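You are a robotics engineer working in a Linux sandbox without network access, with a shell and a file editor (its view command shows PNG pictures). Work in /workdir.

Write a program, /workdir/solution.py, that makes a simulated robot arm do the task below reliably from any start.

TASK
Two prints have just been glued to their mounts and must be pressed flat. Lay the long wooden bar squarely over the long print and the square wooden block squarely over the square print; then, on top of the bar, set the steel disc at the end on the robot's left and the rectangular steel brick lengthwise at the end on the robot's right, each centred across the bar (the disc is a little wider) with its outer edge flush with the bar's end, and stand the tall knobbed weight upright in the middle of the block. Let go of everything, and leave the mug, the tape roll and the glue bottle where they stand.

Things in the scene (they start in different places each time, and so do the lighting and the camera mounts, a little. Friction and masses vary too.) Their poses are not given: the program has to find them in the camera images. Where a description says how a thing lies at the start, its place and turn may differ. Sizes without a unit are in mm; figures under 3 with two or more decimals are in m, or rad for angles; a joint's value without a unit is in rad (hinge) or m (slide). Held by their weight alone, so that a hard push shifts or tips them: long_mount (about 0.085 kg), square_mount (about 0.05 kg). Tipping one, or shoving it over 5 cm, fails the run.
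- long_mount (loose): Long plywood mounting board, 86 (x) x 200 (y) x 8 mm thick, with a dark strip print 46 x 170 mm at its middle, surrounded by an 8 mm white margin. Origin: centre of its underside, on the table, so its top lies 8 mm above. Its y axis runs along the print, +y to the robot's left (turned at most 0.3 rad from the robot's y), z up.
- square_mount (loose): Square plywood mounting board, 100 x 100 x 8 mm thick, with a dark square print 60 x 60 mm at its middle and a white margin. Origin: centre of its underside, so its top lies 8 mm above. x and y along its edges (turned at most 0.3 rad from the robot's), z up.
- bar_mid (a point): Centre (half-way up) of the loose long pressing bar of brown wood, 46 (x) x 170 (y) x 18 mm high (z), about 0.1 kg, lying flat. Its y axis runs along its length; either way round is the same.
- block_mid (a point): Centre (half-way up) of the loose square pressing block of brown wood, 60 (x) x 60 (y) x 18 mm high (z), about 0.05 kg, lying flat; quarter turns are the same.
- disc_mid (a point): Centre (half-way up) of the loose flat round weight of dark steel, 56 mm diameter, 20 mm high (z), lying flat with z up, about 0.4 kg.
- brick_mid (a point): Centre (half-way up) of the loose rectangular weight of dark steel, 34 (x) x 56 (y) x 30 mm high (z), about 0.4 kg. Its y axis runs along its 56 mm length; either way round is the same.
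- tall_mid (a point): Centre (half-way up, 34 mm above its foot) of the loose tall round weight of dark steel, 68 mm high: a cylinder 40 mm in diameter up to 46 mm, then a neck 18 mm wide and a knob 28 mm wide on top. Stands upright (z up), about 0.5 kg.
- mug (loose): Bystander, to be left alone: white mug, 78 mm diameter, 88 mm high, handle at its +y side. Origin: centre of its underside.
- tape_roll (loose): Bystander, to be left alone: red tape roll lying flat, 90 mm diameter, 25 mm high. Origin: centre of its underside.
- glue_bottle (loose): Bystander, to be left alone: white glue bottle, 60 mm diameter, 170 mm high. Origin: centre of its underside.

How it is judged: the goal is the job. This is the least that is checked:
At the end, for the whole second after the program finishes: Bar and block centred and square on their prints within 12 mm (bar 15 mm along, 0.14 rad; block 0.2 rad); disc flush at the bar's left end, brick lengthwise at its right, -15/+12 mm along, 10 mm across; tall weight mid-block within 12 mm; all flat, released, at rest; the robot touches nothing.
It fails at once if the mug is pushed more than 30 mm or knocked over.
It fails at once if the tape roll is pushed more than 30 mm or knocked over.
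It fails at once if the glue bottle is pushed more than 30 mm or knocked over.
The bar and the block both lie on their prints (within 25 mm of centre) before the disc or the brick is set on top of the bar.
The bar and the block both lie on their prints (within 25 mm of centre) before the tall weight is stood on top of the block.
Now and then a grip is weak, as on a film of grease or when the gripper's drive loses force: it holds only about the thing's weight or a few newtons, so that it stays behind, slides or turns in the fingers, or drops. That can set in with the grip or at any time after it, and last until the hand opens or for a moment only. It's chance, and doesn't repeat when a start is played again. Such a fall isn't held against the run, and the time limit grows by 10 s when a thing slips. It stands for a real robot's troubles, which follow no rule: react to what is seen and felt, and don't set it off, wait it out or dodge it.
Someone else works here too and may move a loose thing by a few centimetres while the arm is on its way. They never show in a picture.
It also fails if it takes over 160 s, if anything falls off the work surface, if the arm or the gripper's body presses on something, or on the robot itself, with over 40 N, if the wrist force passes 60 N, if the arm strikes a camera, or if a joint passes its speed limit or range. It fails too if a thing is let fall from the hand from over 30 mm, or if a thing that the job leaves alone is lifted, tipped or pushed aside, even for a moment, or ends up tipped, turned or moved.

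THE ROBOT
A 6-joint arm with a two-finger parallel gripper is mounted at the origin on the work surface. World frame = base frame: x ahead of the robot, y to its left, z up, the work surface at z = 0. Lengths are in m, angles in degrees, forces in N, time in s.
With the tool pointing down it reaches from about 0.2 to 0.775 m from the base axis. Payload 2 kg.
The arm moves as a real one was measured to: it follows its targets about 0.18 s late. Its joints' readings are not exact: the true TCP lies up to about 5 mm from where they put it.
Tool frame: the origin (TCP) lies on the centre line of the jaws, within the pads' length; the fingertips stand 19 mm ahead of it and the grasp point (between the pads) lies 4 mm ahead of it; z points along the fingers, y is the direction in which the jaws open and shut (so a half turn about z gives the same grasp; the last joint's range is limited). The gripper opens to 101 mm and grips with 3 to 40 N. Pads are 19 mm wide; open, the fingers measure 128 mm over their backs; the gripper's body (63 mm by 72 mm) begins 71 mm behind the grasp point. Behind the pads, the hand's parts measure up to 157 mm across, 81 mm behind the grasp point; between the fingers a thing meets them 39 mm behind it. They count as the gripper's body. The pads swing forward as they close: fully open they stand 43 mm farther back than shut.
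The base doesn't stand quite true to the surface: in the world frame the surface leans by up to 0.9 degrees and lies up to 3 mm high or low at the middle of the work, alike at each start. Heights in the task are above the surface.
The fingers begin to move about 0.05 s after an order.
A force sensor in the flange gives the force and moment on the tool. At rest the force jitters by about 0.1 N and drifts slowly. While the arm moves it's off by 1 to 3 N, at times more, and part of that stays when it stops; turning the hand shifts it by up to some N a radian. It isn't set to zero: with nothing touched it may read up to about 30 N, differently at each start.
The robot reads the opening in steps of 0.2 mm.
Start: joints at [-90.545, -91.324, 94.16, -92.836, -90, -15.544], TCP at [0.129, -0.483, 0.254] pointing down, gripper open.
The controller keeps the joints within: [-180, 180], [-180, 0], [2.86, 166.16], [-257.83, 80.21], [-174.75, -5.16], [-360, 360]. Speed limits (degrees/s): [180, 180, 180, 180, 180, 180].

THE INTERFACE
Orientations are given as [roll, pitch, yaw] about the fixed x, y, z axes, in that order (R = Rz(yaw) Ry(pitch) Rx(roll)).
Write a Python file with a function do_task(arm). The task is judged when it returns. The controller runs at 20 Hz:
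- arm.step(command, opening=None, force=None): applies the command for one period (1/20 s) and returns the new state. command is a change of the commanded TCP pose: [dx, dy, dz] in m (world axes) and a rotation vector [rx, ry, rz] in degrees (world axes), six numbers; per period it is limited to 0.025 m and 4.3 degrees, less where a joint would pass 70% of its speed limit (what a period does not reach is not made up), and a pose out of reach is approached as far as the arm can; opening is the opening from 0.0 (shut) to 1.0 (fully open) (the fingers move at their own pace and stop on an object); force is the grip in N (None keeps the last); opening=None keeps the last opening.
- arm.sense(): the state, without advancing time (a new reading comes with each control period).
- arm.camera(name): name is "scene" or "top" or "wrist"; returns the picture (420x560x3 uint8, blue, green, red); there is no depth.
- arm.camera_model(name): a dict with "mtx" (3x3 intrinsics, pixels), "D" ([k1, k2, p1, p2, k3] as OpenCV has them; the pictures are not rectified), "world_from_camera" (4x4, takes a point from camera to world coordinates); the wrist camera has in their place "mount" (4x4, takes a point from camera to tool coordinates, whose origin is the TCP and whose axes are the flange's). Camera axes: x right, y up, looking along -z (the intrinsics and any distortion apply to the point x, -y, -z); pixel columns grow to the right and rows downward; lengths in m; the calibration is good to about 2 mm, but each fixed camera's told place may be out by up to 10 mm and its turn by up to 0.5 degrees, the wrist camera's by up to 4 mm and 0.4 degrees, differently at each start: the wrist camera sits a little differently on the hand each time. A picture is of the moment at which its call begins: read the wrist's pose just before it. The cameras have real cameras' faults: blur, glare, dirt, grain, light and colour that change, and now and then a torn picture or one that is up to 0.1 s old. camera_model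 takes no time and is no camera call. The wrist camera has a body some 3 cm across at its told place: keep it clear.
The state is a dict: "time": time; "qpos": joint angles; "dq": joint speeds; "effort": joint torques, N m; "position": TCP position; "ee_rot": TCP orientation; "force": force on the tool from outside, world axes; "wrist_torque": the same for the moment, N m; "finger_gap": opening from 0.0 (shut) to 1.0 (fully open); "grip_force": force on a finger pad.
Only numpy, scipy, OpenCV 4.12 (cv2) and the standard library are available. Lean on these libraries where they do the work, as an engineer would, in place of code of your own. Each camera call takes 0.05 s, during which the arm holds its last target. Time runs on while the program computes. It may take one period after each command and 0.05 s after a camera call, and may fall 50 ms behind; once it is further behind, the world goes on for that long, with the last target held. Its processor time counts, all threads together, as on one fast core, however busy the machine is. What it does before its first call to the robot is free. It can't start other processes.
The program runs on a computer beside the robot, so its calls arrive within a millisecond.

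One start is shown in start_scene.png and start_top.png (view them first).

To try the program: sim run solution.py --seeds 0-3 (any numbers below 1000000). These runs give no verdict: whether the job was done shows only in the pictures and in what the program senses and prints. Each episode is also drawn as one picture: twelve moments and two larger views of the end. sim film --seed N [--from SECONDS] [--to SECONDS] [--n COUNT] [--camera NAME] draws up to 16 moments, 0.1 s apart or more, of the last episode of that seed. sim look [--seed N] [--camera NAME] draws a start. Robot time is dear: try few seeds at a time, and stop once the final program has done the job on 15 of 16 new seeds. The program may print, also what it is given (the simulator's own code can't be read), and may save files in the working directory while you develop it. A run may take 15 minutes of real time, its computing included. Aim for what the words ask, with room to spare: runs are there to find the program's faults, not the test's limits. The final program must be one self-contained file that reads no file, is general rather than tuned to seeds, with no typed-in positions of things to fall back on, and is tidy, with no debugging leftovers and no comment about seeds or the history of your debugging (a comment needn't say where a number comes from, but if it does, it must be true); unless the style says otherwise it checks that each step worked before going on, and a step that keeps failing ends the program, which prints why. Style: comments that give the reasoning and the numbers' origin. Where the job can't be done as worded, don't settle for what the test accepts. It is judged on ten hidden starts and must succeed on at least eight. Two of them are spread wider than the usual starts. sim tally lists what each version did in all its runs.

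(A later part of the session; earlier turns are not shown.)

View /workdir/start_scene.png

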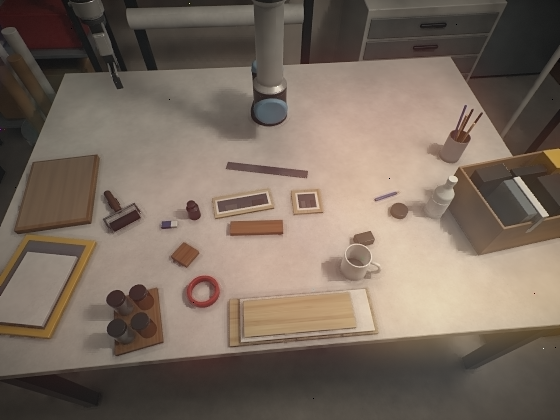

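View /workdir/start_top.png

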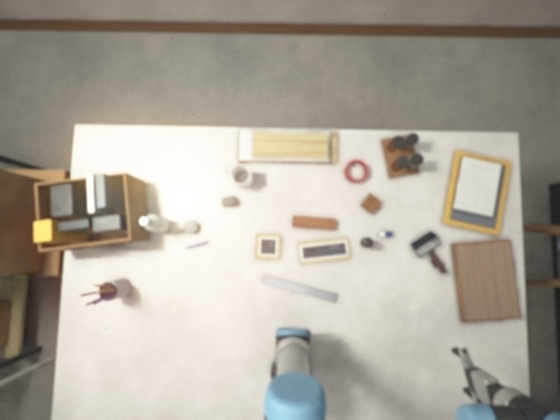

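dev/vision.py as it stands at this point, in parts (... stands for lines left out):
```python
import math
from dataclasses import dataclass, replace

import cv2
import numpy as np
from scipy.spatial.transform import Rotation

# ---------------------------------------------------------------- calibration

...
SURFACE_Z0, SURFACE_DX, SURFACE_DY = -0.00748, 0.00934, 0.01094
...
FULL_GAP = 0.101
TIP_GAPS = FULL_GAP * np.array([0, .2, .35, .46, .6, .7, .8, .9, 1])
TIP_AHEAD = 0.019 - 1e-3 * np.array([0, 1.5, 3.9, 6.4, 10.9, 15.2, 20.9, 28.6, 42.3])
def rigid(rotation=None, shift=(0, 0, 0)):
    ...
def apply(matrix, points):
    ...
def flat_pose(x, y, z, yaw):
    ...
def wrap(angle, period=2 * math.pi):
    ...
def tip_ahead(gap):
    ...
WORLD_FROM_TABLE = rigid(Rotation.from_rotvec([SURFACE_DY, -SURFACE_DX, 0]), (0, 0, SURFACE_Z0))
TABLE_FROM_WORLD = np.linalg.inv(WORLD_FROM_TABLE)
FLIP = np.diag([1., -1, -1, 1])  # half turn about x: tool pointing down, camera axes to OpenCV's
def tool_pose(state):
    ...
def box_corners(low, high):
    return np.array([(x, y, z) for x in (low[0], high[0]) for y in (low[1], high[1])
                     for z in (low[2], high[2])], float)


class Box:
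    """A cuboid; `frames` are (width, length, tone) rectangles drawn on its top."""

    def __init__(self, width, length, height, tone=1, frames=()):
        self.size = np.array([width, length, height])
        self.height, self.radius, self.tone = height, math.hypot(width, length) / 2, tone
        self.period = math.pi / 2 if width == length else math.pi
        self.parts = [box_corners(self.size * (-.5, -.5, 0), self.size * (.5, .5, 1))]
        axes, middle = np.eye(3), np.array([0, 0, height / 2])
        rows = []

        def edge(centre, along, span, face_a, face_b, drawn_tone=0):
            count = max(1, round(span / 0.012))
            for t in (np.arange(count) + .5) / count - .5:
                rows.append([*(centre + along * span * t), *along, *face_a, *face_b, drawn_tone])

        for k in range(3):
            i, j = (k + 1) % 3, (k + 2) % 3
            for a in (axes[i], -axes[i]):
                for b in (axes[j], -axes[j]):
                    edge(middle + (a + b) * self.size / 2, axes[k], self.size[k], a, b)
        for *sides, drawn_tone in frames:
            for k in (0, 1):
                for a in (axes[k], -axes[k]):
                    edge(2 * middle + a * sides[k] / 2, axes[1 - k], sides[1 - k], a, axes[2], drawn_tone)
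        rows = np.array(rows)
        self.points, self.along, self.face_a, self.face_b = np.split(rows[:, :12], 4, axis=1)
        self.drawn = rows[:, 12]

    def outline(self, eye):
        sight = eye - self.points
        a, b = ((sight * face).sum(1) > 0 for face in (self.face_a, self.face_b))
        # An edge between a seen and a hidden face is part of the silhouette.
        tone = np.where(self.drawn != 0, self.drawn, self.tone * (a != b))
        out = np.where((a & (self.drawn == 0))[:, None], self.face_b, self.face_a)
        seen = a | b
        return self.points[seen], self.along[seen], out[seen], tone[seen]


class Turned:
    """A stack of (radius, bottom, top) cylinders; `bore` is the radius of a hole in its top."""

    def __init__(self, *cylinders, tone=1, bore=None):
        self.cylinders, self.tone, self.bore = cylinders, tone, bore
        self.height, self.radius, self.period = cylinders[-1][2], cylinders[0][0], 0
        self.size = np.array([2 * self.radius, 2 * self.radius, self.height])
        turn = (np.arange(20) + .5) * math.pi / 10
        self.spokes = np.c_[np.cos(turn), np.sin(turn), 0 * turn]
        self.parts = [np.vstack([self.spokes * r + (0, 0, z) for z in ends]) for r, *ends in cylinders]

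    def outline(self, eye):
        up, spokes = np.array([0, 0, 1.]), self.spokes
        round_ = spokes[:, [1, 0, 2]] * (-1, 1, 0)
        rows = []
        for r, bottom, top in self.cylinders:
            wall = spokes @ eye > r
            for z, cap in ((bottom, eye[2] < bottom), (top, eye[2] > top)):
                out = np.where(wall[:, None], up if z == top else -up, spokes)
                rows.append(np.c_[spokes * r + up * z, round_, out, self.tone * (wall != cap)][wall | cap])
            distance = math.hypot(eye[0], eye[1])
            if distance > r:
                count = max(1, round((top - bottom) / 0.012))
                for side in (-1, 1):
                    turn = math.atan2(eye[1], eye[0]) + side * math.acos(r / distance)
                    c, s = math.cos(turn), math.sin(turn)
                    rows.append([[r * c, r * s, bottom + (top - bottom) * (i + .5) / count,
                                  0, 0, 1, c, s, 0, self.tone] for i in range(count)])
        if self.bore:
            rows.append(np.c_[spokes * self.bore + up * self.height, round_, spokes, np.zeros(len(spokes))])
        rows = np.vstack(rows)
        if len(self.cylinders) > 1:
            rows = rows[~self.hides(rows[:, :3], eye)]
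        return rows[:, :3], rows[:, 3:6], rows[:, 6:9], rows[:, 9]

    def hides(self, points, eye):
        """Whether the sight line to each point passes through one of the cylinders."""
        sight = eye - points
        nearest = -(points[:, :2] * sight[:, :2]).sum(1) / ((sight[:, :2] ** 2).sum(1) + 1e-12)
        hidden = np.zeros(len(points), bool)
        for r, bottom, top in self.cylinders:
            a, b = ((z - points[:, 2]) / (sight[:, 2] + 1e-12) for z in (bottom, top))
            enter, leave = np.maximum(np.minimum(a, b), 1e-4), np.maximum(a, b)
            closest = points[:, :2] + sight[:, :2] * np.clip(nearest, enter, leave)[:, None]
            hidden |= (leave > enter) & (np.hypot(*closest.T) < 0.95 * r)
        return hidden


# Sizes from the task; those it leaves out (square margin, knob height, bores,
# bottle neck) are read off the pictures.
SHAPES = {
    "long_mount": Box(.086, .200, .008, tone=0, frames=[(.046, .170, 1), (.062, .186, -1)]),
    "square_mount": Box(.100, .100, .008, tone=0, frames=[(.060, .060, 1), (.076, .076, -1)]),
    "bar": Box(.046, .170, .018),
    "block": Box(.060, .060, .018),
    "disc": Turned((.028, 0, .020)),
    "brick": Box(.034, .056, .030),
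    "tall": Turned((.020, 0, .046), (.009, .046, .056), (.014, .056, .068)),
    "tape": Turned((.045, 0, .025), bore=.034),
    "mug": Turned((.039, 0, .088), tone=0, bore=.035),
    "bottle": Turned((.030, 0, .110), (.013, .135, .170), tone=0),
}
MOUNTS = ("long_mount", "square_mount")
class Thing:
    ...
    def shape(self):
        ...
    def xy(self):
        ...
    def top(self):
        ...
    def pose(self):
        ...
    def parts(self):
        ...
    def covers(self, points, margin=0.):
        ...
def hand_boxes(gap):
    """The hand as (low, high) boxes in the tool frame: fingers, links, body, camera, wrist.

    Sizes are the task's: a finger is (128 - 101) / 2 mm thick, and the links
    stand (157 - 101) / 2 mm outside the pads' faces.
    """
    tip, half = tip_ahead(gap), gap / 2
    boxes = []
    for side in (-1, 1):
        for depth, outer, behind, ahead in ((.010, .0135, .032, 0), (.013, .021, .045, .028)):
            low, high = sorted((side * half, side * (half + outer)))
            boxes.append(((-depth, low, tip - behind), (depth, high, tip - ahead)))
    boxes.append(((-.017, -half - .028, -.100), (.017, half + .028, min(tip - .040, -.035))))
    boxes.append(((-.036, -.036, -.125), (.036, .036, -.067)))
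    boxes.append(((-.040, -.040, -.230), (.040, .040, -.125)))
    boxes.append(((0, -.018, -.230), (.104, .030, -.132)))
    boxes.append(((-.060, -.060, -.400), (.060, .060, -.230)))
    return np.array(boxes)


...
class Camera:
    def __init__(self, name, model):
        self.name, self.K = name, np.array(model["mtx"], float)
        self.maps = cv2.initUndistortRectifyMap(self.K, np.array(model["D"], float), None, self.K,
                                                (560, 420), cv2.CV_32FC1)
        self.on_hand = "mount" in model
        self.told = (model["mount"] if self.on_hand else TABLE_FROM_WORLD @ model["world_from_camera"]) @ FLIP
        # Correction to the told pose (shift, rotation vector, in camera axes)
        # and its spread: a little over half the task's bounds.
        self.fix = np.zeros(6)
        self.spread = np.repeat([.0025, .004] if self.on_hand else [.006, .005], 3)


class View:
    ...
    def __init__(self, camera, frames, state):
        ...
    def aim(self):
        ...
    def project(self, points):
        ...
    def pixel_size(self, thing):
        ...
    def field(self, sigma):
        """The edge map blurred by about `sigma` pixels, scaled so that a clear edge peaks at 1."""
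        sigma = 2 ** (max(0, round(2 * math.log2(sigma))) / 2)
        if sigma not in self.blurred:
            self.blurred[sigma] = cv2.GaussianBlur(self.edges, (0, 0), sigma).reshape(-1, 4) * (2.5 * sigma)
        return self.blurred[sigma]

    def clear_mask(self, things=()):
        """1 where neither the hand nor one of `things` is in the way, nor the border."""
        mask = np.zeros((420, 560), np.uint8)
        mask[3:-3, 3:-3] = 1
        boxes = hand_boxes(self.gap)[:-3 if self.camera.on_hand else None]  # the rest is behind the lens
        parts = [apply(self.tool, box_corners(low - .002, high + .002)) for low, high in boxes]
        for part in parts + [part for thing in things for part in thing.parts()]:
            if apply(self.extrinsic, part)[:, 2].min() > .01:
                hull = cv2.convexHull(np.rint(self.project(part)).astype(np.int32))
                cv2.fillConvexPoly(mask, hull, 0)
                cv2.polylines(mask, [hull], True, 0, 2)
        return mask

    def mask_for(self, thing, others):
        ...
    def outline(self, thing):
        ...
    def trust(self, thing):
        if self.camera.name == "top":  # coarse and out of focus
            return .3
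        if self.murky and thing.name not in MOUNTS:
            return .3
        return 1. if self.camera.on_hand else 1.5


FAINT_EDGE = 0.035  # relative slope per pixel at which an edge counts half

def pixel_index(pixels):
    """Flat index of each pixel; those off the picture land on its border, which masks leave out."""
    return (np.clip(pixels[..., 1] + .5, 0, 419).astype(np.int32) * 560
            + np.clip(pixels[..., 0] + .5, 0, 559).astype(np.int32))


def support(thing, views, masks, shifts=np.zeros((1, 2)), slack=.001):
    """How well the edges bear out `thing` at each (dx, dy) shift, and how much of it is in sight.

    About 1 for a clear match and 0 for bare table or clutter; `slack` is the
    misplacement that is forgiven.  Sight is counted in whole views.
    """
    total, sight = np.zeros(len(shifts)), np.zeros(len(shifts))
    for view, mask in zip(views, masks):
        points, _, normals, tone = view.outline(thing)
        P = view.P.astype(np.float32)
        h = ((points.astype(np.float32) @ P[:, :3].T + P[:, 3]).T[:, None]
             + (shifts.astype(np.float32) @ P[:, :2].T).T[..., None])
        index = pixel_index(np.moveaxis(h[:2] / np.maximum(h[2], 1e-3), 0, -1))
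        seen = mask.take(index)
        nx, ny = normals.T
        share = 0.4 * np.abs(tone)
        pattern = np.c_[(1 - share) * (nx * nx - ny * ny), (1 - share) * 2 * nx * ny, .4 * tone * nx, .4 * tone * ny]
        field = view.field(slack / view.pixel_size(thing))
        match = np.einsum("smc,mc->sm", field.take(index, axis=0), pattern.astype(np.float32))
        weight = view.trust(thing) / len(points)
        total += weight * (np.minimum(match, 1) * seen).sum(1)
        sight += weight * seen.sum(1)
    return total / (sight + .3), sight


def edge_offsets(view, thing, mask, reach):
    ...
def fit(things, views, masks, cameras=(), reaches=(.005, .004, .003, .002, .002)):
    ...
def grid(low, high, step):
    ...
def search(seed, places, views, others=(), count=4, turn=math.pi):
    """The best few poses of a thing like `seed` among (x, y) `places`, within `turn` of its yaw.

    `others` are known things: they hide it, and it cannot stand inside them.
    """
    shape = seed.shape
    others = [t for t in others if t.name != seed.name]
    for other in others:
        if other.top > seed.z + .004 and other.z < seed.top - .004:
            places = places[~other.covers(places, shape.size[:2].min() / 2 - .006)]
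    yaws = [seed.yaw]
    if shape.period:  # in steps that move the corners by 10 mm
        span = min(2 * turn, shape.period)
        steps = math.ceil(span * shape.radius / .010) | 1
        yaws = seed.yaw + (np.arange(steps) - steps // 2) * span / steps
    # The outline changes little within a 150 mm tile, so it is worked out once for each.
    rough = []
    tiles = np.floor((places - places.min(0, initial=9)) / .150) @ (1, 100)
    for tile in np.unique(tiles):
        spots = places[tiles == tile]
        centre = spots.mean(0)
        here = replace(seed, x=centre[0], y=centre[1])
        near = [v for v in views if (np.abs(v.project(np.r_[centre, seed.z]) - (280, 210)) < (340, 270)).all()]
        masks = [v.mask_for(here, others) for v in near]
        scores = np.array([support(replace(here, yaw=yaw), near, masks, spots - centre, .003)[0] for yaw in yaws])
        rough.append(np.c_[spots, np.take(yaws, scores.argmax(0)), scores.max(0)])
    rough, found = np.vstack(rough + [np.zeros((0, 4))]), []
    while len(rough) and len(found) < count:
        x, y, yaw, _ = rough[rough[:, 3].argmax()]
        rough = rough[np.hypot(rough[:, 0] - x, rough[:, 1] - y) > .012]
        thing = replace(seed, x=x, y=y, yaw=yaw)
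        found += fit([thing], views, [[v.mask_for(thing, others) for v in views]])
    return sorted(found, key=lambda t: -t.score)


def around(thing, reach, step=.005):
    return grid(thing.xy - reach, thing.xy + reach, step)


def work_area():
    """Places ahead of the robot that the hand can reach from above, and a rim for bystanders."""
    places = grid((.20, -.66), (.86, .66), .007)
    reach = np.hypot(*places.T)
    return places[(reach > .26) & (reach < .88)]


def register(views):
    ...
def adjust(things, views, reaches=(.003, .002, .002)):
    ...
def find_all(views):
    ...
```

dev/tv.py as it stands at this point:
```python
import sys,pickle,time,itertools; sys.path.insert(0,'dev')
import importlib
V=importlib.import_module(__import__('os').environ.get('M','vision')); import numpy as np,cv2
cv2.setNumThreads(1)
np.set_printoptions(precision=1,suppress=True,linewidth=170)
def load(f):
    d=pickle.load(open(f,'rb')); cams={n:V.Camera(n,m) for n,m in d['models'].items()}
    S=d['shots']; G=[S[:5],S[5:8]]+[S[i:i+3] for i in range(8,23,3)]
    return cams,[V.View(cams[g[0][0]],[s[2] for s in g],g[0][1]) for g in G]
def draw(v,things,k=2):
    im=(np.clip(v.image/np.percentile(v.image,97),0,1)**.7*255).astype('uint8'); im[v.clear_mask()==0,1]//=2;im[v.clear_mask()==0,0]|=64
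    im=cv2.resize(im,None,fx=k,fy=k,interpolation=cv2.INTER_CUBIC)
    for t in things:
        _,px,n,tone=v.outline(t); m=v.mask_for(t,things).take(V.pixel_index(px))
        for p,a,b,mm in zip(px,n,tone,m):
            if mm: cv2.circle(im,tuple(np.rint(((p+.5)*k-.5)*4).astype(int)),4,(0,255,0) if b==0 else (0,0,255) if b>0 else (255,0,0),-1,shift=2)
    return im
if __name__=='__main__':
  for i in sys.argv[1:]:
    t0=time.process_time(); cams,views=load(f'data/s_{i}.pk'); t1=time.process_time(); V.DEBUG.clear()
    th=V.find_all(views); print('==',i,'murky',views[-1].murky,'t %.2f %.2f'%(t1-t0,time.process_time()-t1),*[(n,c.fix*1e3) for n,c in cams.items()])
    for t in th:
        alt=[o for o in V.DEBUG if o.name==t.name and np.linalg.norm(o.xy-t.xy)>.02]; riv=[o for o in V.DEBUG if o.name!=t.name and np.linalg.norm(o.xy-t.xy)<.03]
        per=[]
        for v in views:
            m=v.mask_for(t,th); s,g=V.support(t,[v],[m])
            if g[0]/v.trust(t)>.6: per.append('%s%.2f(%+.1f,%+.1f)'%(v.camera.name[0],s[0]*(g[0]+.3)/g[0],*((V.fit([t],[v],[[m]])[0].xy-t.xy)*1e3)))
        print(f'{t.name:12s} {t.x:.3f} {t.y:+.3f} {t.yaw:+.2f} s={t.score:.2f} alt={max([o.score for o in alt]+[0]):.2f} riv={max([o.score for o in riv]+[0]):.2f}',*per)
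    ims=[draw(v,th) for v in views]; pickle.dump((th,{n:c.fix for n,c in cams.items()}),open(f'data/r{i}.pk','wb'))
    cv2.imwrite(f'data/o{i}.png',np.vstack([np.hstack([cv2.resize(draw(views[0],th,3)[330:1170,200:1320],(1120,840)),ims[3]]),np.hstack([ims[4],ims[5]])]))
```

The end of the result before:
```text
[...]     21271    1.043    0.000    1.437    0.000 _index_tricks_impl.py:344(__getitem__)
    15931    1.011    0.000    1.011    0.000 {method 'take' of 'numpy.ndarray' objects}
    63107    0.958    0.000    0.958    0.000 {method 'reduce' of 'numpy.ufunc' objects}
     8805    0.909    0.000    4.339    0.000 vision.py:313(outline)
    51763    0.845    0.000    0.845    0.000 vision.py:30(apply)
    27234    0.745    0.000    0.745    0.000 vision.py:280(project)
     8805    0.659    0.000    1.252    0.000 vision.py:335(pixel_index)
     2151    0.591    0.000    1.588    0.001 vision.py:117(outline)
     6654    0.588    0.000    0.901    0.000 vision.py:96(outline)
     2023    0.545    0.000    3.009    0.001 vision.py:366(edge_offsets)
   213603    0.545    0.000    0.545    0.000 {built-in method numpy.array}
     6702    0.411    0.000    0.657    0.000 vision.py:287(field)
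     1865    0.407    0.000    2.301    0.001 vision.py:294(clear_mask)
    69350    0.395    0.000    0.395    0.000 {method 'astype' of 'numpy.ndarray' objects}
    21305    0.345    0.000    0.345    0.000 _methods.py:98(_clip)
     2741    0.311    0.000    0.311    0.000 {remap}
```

```bash
cd /workdir; python3 - <<'E'
s=open('dev/vision.py').read()
def rep(a,b):
    global s
    assert s.count(a)==1,a
    s=s.replace(a,b)
rep('import math\nfrom dataclasses import dataclass, replace\n','import itertools\nimport math\nfrom dataclasses import dataclass, replace\nfrom functools import cached_property\n')
rep('''    "bottle": Turned((.030, 0, .110), (.013, .135, .170), tone=0),
''','''    "bottle": Turned((.030, 0, .115), (.013, .135, .170), tone=0),
    # Not part of the job, but it could pass for the brick and its white half hardly shows.
    "eraser": Box(.024, .050, .012, tone=0),
''')
rep("[.0025, .004] if","[.0025, .006] if")
rep('''((-.017, -half - .028, -.100), (.017, half + .028, min(tip - .040, -.035))))''','''((-.014, -half - .028, -.090), (.014, half + .028, min(tip - .042, -.035))))''')
rep('''    def clear_mask(self''','''    @cached_property
    def contrast(self):
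        """How far each pixel is from the bare table's colour: 0 on it, 1 for a black thing."""
        small = cv2.resize(self.image, None, fx=1 / 8, fy=1 / 8, interpolation=cv2.INTER_AREA)
        table = cv2.blur(cv2.morphologyEx(small, cv2.MORPH_CLOSE, np.ones((13, 13))), (5, 5))
        ratio = (self.image + 2) / (cv2.resize(table, (560, 420)) + 2)
        low, high = ratio.min(2), ratio.max(2)
        return np.maximum(1 - low, 2 * (high - low))

    def clear_mask(self''')
rep('''            return .3
        return 1. if''','''            return .2
        return 1. if''')
rep('''slack=.001):''','''slack=.001, most=200):''')
rep('''misplacement that is forgiven.  Sight is counted in whole views.''','''misplacement that is forgiven, `most` caps the edge points used.  Sight is
    counted in whole views.''')
rep('''        points, _, normals, tone = view.outline(thing)
''','''        points, _, normals, tone = (a[::1 + len(a) // most] for a in view.outline(thing))
''')
rep('''        weight = view.trust(thing) / len(points)
        total += weight * (np.minimum(match, 1) * seen).sum(1)
        sight += weight * seen.sum(1)
''','''        # On a dark thing the edges between its own faces hardly show.
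        weights = np.where(tone == 0, .4, 1)
        weights *= view.trust(thing) / weights.sum()
        total += (np.minimum(match, 1) * seen) @ weights
        sight += seen @ weights
''')
rep('spots - centre, .003)[0] for yaw in yaws])','spots - centre, .003, 40)[0]\n                           for yaw in yaws])')
rep('''        found += fit([thing], views, [[v.mask_for(thing, others) for v in views]])
    return sorted(found, key=lambda t: -t.score)
''','''        found.append(polish(thing, views, others))
    return sorted(found, key=lambda t: -t.score)


def polish(thing, views, others):
    """Fit one thing; a fine scan half-way keeps it off neighbouring parallel edges."""
    views = facing(views, thing)
    masks = [v.mask_for(thing, others) for v in views]
    thing, = fit([thing], views, [masks], reaches=(.005, .003))
    shifts = grid((-.009, -.009), (.009, .009), .0015)
    x, y = thing.xy + shifts[support(thing, views, masks, shifts)[0].argmax()]
    return fit([replace(thing, x=x, y=y)], views, [masks], reaches=(.003, .002, .002))[0]


def facing(views, thing, spare=25):
    """The views whose frame, widened by `spare` pixels, holds the thing's centre."""
    centre = np.array([thing.x, thing.y, thing.z])
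    return [v for v in views if (np.abs(v.project(centre) - (280, 210)) < np.add((280, 210), spare)).all()]
''')
rep('''[v for v in views if (np.abs(v.project(np.r_[centre, seed.z]) - (280, 210)) < (340, 270)).all()]''','facing(views, here, 60)')
a=s.index('def work_area')
s=s[:a]+'''def work_area(views=(), step=.007):
    """Places ahead of the robot that the hand can reach from above, and a rim for bystanders.

    Given fixed cameras' views, only places where one of them shows something.
    """
    places = grid((.20, -.62), (.84, .62), step)
    reach = np.hypot(*places.T)
    keep = (reach > .26) & (reach < .86)
    if views:
        points = np.c_[places, np.full(len(places), .015)]
        keep &= np.any([cv2.dilate(v.contrast, np.ones((3, 3))).take(pixel_index(v.project(points))) > .22
                        for v in views], axis=0)
    return places[keep]


def find_marks(fixed):
    """The mounts, bar and tape as the scene camera puts them; they are large and unmistakable."""
    scene = [v for v in fixed if v.camera.name == "scene"]
    marks = []
    for name in (*MOUNTS, "bar", "tape"):
        turn = .5 if name in MOUNTS else math.pi  # the mounts are turned by 0.3 rad at most
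        places = work_area(() if name == "tape" else fixed)  # the table shows through the tape's middle
        marks.append(search(Thing(name, 0, 0), places, scene, marks, count=3, turn=turn)[0])
    return marks


def register(rough, views):
    """Correct the cameras' told poses with the marks, and return these refitted.

    The hand's camera is the link to the robot.  A fixed camera may put things
    20 mm off, too far for the edge fit, so it is first shifted by the median
    disagreement.
    """
    hand = [v for v in views if v.camera.on_hand]
    marks = [search(t, around(t, .025), hand, count=2, turn=.02)[0] for t in rough]
    for view in views:
        if not view.camera.on_hand:
            apart = [search(t, around(t, .025), [view], count=2, turn=.02)[0].xy - t.xy for t in marks]
            view.camera.fix[:3] += view.extrinsic[:3, :2] @ np.median(apart, axis=0)
            view.aim()
    marks = adjust([polish(t, views, marks) for t in marks], views, (.005, .004, .003))
    return adjust([polish(t, views, marks) for t in marks], views)


def adjust(things, views, reaches=(.003, .002, .002)):
    cameras = list(dict.fromkeys(v.camera for v in views))
    return fit(things, views, [[v.mask_for(t, things) for v in views] for t in things], cameras, reaches)


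def find_all(marks, views):
    things = register(marks, views)
    fixed = [v for v in views if not v.camera.on_hand]
    clear = [v for v in views if not v.murky]
    for names, places in ((("mug", "bottle"), work_area()),
                          (("block", "disc", "brick", "tall", "eraser"), work_area(fixed, .005))):
        options = [search(Thing(name, 0, 0), places, clear, things, count=5) for name in names]
        DEBUG.extend(sum(options,[]))
        # Small dark things resemble each other: take the best way to give each name its own object.
        ways = sorted(itertools.product(*options), key=lambda way: -sum(t.score for t in way))
        things += next((way for way in ways if all(math.hypot(a.x - b.x, a.y - b.y) > .035
                                                   for a, b in itertools.combinations(way, 2))), ways[0])
    return adjust(things, views)


def find_clutter(views, things):
    """(x, y, top) points of whatever else stands on the table: where every view shows something."""
    places = grid((.16, -.70), (.88, .70), .005)
    for thing in things:
        places = places[~thing.covers(places, .005)]
    views = [v for v in views if not v.murky]
    masks = [v.clear_mask(things) for v in views]
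    points = []
    for height in (.005, .030, .055, .080, .105, .130, .155):
        index = [pixel_index(v.project(np.c_[places, np.full(len(places), height)])) for v in views]
        shown = np.array([v.contrast.take(i) > .33 for v, i in zip(views, index)])
        seen = np.array([m.take(i) > 0 for m, i in zip(masks, index)])
        places = places[((shown & seen).sum(0) > .6 * seen.sum(0))]
        points.append(np.c_[places, np.full(len(places), height + .020)])
    return np.vstack(points)
DEBUG=[]
'''
open('dev/vision.py','w').write(s)
s=open('dev/tv.py').read()
rep("th=V.find_all(views);","th=V.find_all(V.find_marks(views[:2]),views); cl=V.find_clutter(views,th);")
rep("np.linalg.norm(o.xy-t.xy)>.02]","all(np.linalg.norm(o.xy-u.xy)>.03 for u in th if u.name!='eraser' or t.name=='eraser')]")
rep("    ims=[","""    M=np.full((760,1440,3),255,'uint8'); px=lambda p:(int(720-p[1]*1e3),int(900-p[0]*1e3))
    for p in cl: cv2.circle(M,px(p),3,(int(255-p[2]*1400),int(200-p[2]*1100),int(p[2]*1400)),-1)
    for t in th:
        cv2.polylines(M,[cv2.convexHull(np.array([px(p) for p in t.parts()[0]]))],True,(0,140,0),2); cv2.putText(M,t.name,px(t.xy),0,.7,(0,0,0),2)
    cv2.imwrite(f'data/m{i}.png',cv2.resize(M,None,fx=.5,fy=.5,interpolation=cv2.INTER_AREA))
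    ims=[""")
open('dev/tv.py','w').write(s)
E
cat > dev/all.sh <<'E'
export OMP_NUM_THREADS=1 OPENBLAS_NUM_THREADS=1; (python3 dev/tv.py 0 1 2 > /tmp/a &  python3 dev/tv.py 3 4 5 >/tmp/b & python3 dev/tv.py 6 7 >/tmp/c & python3 dev/tv.py 8 9 > /tmp/d; wait); cat /tmp/a /tmp/b /tmp/c /tmp/d
python3 -c "
import cv2,numpy as np
M=[cv2.imread(f'data/m{i}.png') for i in range(9)]
cv2.imwrite('a.png',np.vstack([np.hstack(M[i:i+3]) for i in (0,3,6)]))"
E
bash dev/all.sh | cut -c1-200 | sed 's/ t[-0-9.]*(.*//'
```

View /workdir/a.png

```text
== 0 murky False t 0.82 12.78 ('scene', array([ 0.2,  3. , -2.5,  0.3,  4.7,  1.1])) ('top', array([ 2.1, -6.1, -0.2,  5.3,  1.9,  3.2])) ('wrist', array([ 2.8,  0.7,  0.6, -5.5, -4.6, 10.4]))
long_mount   0.451 +0.168 -0.24 s=0.54 alt=0.00 riv=0.00 s0.49(-0.3,+0.9)
square_mount 0.426 -0.066 -0.26 s=0.51 alt=0.00 riv=0.00 s0.46(-0.2,+1.1)
bar          0.677 +0.054 -0.02 s=0.70 alt=0.00 riv=0.00 s0.81(-0.2,-0.5)
tape         0.773 -0.252 +0.00 s=0.58 alt=0.00 riv=0.00 s0.70(-0.2,-0.2)
mug          0.692 +0.260 +0.00 s=0.53 alt=0.00 riv=0.12 s0.59(+0.6,-0.8)
bottle       0.557 +0.511 +0.00 s=0.45 alt=0.00 riv=0.21 s0.45(+0.7,+0.2)
block        0.646 -0.299 +0.66 s=0.67 alt=0.35 riv=0.39 s0.76(+0.5,-0.3)
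disc         0.348 +0.431 +0.00 s=0.59 alt=0.28 riv=0.38 s0.74(+0.4,-0.7)
brick        0.519 +0.440 +0.93 s=0.51 alt=0.33 riv=0.30 s0.64(-0.7,+0.8)
tall         0.411 -0.390 +0.00 s=0.46 alt=0.14 riv=0.31 s0.48(+2.3,+0.8)
eraser       0.486 -0.338 +0.00 s=0.44 alt=0.36 riv=0.00 s0.38(+0.1,-0.1)
== 1 murky False t 0.56 14.73 ('scene', array([-3.8, -3.2, -8.8,  2.2, -0.8,  1.9])) ('top', array([ 0.9,  1.9,  1.8, -1.8,  1.1,  3.7])) ('wrist', array([ 0.6, -0.8,  2.5, -2.1, -3.4,  3.8]))
long_mount   0.524 +0.094 -0.24 s=0.66 alt=0.00 riv=0.00 s0.64(+0.0,+0.2)
square_mount 0.447 -0.165 -0.19 s=0.54 alt=0.00 riv=0.00 s0.58(+0.0,+0.3)
bar          0.651 -0.051 -0.03 s=0.60 alt=0.00 riv=0.00 s0.79(-0.2,-0.2)
tape         0.742 -0.243 +0.00 s=0.58 alt=0.00 riv=0.00 s0.72(+0.9,-0.1)
mug          0.711 +0.208 +0.00 s=0.49 alt=0.10 riv=0.00 s0.56(+0.8,-0.2)
bottle       0.538 +0.492 +0.00 s=0.28 alt=0.00 riv=0.00 s0.27(-0.4,+1.4)
block        0.484 -0.438 +0.66 s=0.70 alt=0.30 riv=0.47 s0.91(+0.2,-0.3)
disc         0.459 -0.304 +0.00 s=0.71 alt=0.26 riv=0.28 s0.86(-0.5,-0.0)
brick        0.497 +0.332 +1.37 s=0.63 alt=0.31 riv=0.28 s0.69(-0.0,+0.0)
tall         0.462 +0.446 +0.00 s=0.42 alt=0.00 riv=0.00 s0.47(-1.0,+0.9)
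eraser       0.671 -0.449 +0.82 s=0.41 alt=0.34 riv=0.31 s0.60(+0.3,+0.2)
== 2 murky True t 0.42 7.62 ('scene', array([-2.6,  1.3, -6.4, -0.9, -5.3,  1.8])) ('top', array([ 2.3,  0.5,  3.6, -0.4,  1.5,  4.4])) ('wrist', array([-0.1, -0.5,  0.3,  1.5,  0.7,  9.5]))
long_mount   0.545 -0.184 -0.12 s=0.66 alt=0.00 riv=0.00 s0.72(-0.2,-0.3)
square_mount 0.435 +0.138 -0.27 s=0.54 alt=0.00 riv=0.00 s0.54(+0.2,+0.3)
bar          0.673 -0.038 -0.02 s=0.61 alt=0.00 riv=0.00 s0.80(-0.0,-0.1)
tape         0.715 -0.227 +0.00 s=0.56 alt=0.00 riv=0.00 s0.73(+0.2,-0.0)
mug          0.742 +0.228 +0.00 s=0.43 alt=0.23 riv=0.00 s0.54(+0.1,+0.4)
bottle       0.472 +0.473 +0.00 s=0.34 alt=0.19 riv=0.15 s0.48(-0.1,+0.1)
block        0.605 -0.358 -0.15 s=0.50 alt=0.35 riv=0.25 s0.67(+0.2,-0.1)
disc         0.326 +0.343 +0.00 s=0.60 alt=0.34 riv=0.42 s0.75(-0.1,+0.0)
brick        0.398 -0.367 -1.49 s=0.55 alt=0.46 riv=0.40 s0.74(-0.5,-0.2)
tall         0.649 +0.282 +0.00 s=0.33 alt=0.26 riv=0.43 s0.43(+0.1,+0.2)
eraser       0.748 +0.284 -0.01 s=0.39 alt=0.43 riv=0.26 w0.08(+0.2,-0.5)
== 3 murky True t 0.78 7.49 ('scene', array([-2.7,  4.7, -2.1, -2. , -1.6, -1.3])) ('top', array([-2.9,  3.4,  2.5, -2.9, -3.2,  1.6])) ('wrist', array([-0.2,  1. , -0.4, -2.9, -0.3,  0.7]))
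long_mount   0.391 -0.195 +0.28 s=0.38 alt=0.00 riv=0.00 s0.53(-0.1,-0.5)
square_mount 0.420 +0.054 -0.05 s=0.46 alt=0.00 riv=0.00 s0.63(-0.0,+0.5)
bar          0.564 -0.056 -0.07 s=0.54 alt=0.00 riv=0.00 s0.78(+0.1,-0.1)
tape         0.757 -0.243 +0.00 s=0.59 alt=0.00 riv=0.00 s0.75(+0.2,+0.1)
mug          0.735 +0.243 +0.00 s=0.44 alt=0.17 riv=0.00 s0.59(-0.0,+0.1)
bottle       0.524 +0.513 +0.00 s=0.33 alt=0.17 riv=0.00 s0.46(+0.2,-0.2)
block        0.529 +0.397 -0.51 s=0.52 alt=0.35 riv=0.40 s0.75(+0.0,-0.0)
disc         0.515 +0.290 +0.00 s=0.47 alt=0.31 riv=0.00 s0.61(-0.1,+0.1)
brick        0.510 -0.307 -1.08 s=0.51 alt=0.37 riv=0.38 s0.73(+0.0,-0.2)
tall         0.433 -0.350 +0.00 s=0.45 alt=0.28 riv=0.48 s0.61(-0.1,-0.1)
eraser       0.563 -0.498 +0.77 s=0.34 alt=0.41 riv=0.37 s0.43(-0.0,+0.0)
== 4 murky False t 0.60 12.11 ('scene', array([-2.6,  2.7, -2. , -3.4, -1.3,  4.2])) ('top', array([5.5, 0.1, 0.1, 0. , 5.4, 2.5])) ('wrist', array([ 1.5,  0.4, -0.6, -3.7, -6.2,  7.4]))
long_mount   0.503 -0.235 +0.06 s=0.68 alt=0.00 riv=0.00 s0.67(-0.3,-0.4)
square_mount 0.398 +0.145 -0.20 s=0.62 alt=0.00 riv=0.00 s0.74(+0.0,+0.5)
bar          0.624 -0.003 -0.02 s=0.55 alt=0.00 riv=0.00 s0.70(-0.1,+0.0)
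tape         0.761 -0.270 +0.00 s=0.55 alt=0.00 riv=0.00 s0.68(-0.0,-0.1)
mug          0.693 +0.203 +0.00 s=0.53 alt=0.00 riv=0.11 s0.57(+0.7,-0.2)
bottle       0.524 +0.508 +0.00 s=0.39 alt=0.11 riv=0.18 s0.45(-0.2,+0.7)
block        0.333 +0.372 -0.29 s=0.55 alt=0.24 riv=0.31 s0.72(+0.6,-0.5)
disc         0.407 -0.384 +0.00 s=0.73 alt=0.00 riv=0.31 s0.85(+0.7,-0.0)
brick        0.495 -0.407 -0.67 s=0.81 alt=0.36 riv=0.40 s0.82(-0.1,-0.5)
tall         0.563 +0.425 +0.00 s=0.46 alt=0.00 riv=0.31 s0.52(-0.5,+0.7)
eraser       0.453 -0.488 -0.59 s=0.43 alt=0.39 riv=0.00 s0.39(+0.1,+0.3)
== 5 murky True t 0.42 8.09 ('scene', array([-3.4,  6.8,  3.2, -2.9,  0.1,  3.1])) ('top', array([-3.5, -0.2,  2.9,  0.6, -2.1,  3.1])) ('wrist', array([-1.4,  0.9, -0.6, -1.4, -1.7,  8.1]))
long_mount   0.488 -0.119 -0.19 s=0.63 alt=0.00 riv=0.00 s0.65(-0.4,-0.2)
square_mount 0.518 +0.084 -0.22 s=0.60 alt=0.00 riv=0.00 s0.62(+0.8,-0.2)
bar          0.628 -0.082 -0.17 s=0.61 alt=0.00 riv=0.00 s0.74(-0.1,+0.0)
tape         0.710 -0.205 +0.00 s=0.58 alt=0.00 riv=0.00 s0.73(+0.2,+0.0)
mug          0.735 +0.234 +0.00 s=0.53 alt=0.26 riv=0.16 s0.65(+0.1,-0.2)
bottle       0.546 +0.486 +0.00 s=0.32 alt=0.15 riv=0.00 s0.41(+0.1,-0.0)
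block        0.375 +0.427 -0.05 s=0.52 alt=0.00 riv=0.35 s0.68(-0.2,+0.4)
disc         0.380 -0.334 +0.00 s=0.62 alt=0.00 riv=0.38 s0.75(+0.1,-0.1)
brick        0.501 +0.273 -0.41 s=0.47 alt=0.39 riv=0.40 s0.64(-0.3,+0.2)
tall         0.567 -0.244 +0.00 s=0.41 alt=0.20 riv=0.39 s0.50(-0.3,-0.1)
eraser       0.772 -0.371 -0.98 s=0.28 alt=0.33 riv=0.00 s0.39(-0.2,+0.1)
== 6 murky False t 0.80 11.97 ('scene', array([ 0.4,  8.9, -0.9, -1.2,  4.8,  4.6])) ('top', array([ 4.9,  0.9, -2.2, -1.2,  4.7,  3.6])) ('wrist', array([ 1.9,  1.4, -0.5, -4.3, -6.3,  8.9]))
long_mount   0.405 -0.240 -0.08 s=0.63 alt=0.00 riv=0.00 s0.71(-0.1,-0.8)
square_mount 0.572 +0.104 +0.21 s=0.61 alt=0.00 riv=0.00 s0.67(-0.1,-0.8)
bar          0.711 -0.067 -0.15 s=0.68 alt=0.00 riv=0.00 s0.80(+0.1,+0.2)
tape         0.782 -0.270 +0.00 s=0.56 alt=0.00 riv=0.00 s0.65(+0.4,-0.1)
mug          0.727 +0.261 +0.00 s=0.52 alt=0.00 riv=0.13 s0.63(+0.2,-0.1)
bottle       0.550 +0.515 +0.00 s=0.36 alt=0.14 riv=0.00 s0.38(-0.2,+0.8)
block        0.533 -0.380 +0.23 s=0.47 alt=0.32 riv=0.14 s0.55(+0.4,+0.7)
disc         0.463 +0.291 +0.00 s=0.69 alt=0.25 riv=0.29 s0.81(-0.2,+0.8)
brick        0.625 -0.311 -0.67 s=0.65 alt=0.36 riv=0.31 s0.71(-0.1,+0.5)
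tall         0.585 +0.412 +0.00 s=0.46 alt=0.17 riv=0.34 s0.53(+0.1,-0.1)
eraser       0.450 -0.403 -0.29 s=0.47 alt=0.35 riv=0.00 s0.47(-1.0,+1.6)
== 7 murky True t 0.69 8.90 ('scene', array([-4.1,  2.3, -5.1, -3.9, -2.1,  6.5])) ('top', array([ 5. , -0.8, -0.9,  1.2,  5. , -1.8])) ('wrist', array([-1. ,  1.1,  0.2, -3.1, -0.4,  7. ]))
long_mount   0.485 -0.236 +0.02 s=0.60 alt=0.00 riv=0.00 s0.54(-0.1,-1.3)
square_mount 0.457 +0.217 +0.30 s=0.52 alt=0.00 riv=0.00 s0.55(+1.9,+1.7)
bar          0.592 +0.029 -0.09 s=0.50 alt=0.00 riv=0.00 s0.70(+0.1,-0.1)
tape         0.683 -0.268 +0.00 s=0.52 alt=0.00 riv=0.00 s0.66(-1.0,-0.7)
mug          0.728 +0.254 +0.00 s=0.49 alt=0.25 riv=0.19 s0.65(-0.1,-0.1)
bottle       0.537 +0.499 +0.00 s=0.34 alt=0.18 riv=0.00 s0.44(+0.2,-0.2)
block        0.609 +0.293 +0.43 s=0.55 alt=0.00 riv=0.39 s0.84(-0.1,+0.1)
disc         0.375 +0.446 +0.00 s=0.65 alt=0.33 riv=0.41 s0.84(+0.0,+0.2)
brick        0.394 -0.408 +0.22 s=0.51 alt=0.00 riv=0.44 s0.69(+0.0,+0.0)
tall         0.500 -0.458 +0.00 s=0.40 alt=0.24 riv=0.45 s0.49(-0.0,+0.0)
eraser       0.714 +0.321 +0.46 s=0.32 alt=0.35 riv=0.00 s0.61(+0.2,-0.1) w0.00(+0.1,-0.2)
== 8 murky True t 0.82 7.44 ('scene', array([ 0.9, -0.1,  1.1,  2.9,  0.4,  1.9])) ('top', array([ 3.4, -0.3,  0.2, -0.4,  2.8,  3.9])) ('wrist', array([ 0.1,  0.7, -0.8,  0.1, -1.9,  3.5]))
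long_mount   0.451 -0.081 +0.10 s=0.53 alt=0.00 riv=0.00 s0.50(-0.8,+0.4)
square_mount 0.565 +0.085 +0.21 s=0.63 alt=0.00 riv=0.00 s0.57(+0.1,-0.0)
bar          0.690 +0.038 -0.01 s=0.49 alt=0.00 riv=0.00 s0.69(+0.0,+0.0)
tape         0.753 -0.262 +0.00 s=0.48 alt=0.00 riv=0.00 s0.61(+0.3,-0.1)
mug          0.737 +0.227 +0.00 s=0.44 alt=0.28 riv=0.14 s0.57(+0.3,+0.1)
bottle       0.529 +0.471 +0.00 s=0.32 alt=0.13 riv=0.00 s0.44(-0.1,+0.1)
block        0.404 -0.434 -0.13 s=0.46 alt=0.32 riv=0.30 s0.66(-0.2,-0.0)
disc         0.547 -0.308 +0.00 s=0.60 alt=0.00 riv=0.34 s0.79(+0.7,+0.1)
brick        0.544 +0.391 -1.42 s=0.48 alt=0.34 riv=0.38 s0.66(-0.1,+0.2)
tall         0.405 +0.271 +0.00 s=0.42 alt=0.20 riv=0.43 s0.50(+0.2,-0.0)
eraser       0.838 -0.151 +1.44 s=0.41 alt=0.38 riv=0.20 s0.59(-0.3,+0.0)
== 9 murky False t 0.65 12.25 ('scene', array([ 1.1,  0.7, -2.6, -1.9,  2. ,  4.6])) ('top', array([ 3.6, -1.2,  1.3,  0.8,  3.4,  4.2])) ('wrist', array([-0.6,  0.5, -1.7, -1.3,  1.9,  9.4]))
long_mount   0.509 +0.041 -0.23 s=0.55 alt=0.00 riv=0.00 s0.57(+0.2,+0.8)
square_mount 0.420 -0.135 -0.16 s=0.49 alt=0.00 riv=0.00 s0.51(-0.1,+0.5)
bar          0.624 -0.069 -0.19 s=0.54 alt=0.00 riv=0.00 s0.82(-0.2,+0.2)
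tape         0.695 -0.206 +0.00 s=0.49 alt=0.00 riv=0.00 s0.75(+0.2,-0.0)
mug          0.715 +0.208 +0.00 s=0.53 alt=0.00 riv=0.00 s0.58(-0.1,-1.0)
bottle       0.552 +0.521 +0.00 s=0.38 alt=0.15 riv=0.18 s0.45(+0.3,-0.1)
block        0.350 -0.240 +0.06 s=0.54 alt=0.25 riv=0.28 s0.79(+0.5,-0.2)
disc         0.594 +0.393 +0.00 s=0.69 alt=0.00 riv=0.28 s0.84(+0.6,+0.3)
brick        0.493 -0.278 +1.14 s=0.57 alt=0.30 riv=0.37 s0.59(-1.4,-1.8)
tall         0.484 +0.307 +0.00 s=0.43 alt=0.21 riv=0.35 s0.54(-0.6,+0.4)
eraser       0.484 -0.537 -0.73 s=0.40 alt=0.37 riv=0.30 s0.50(-0.2,-0.0)
```

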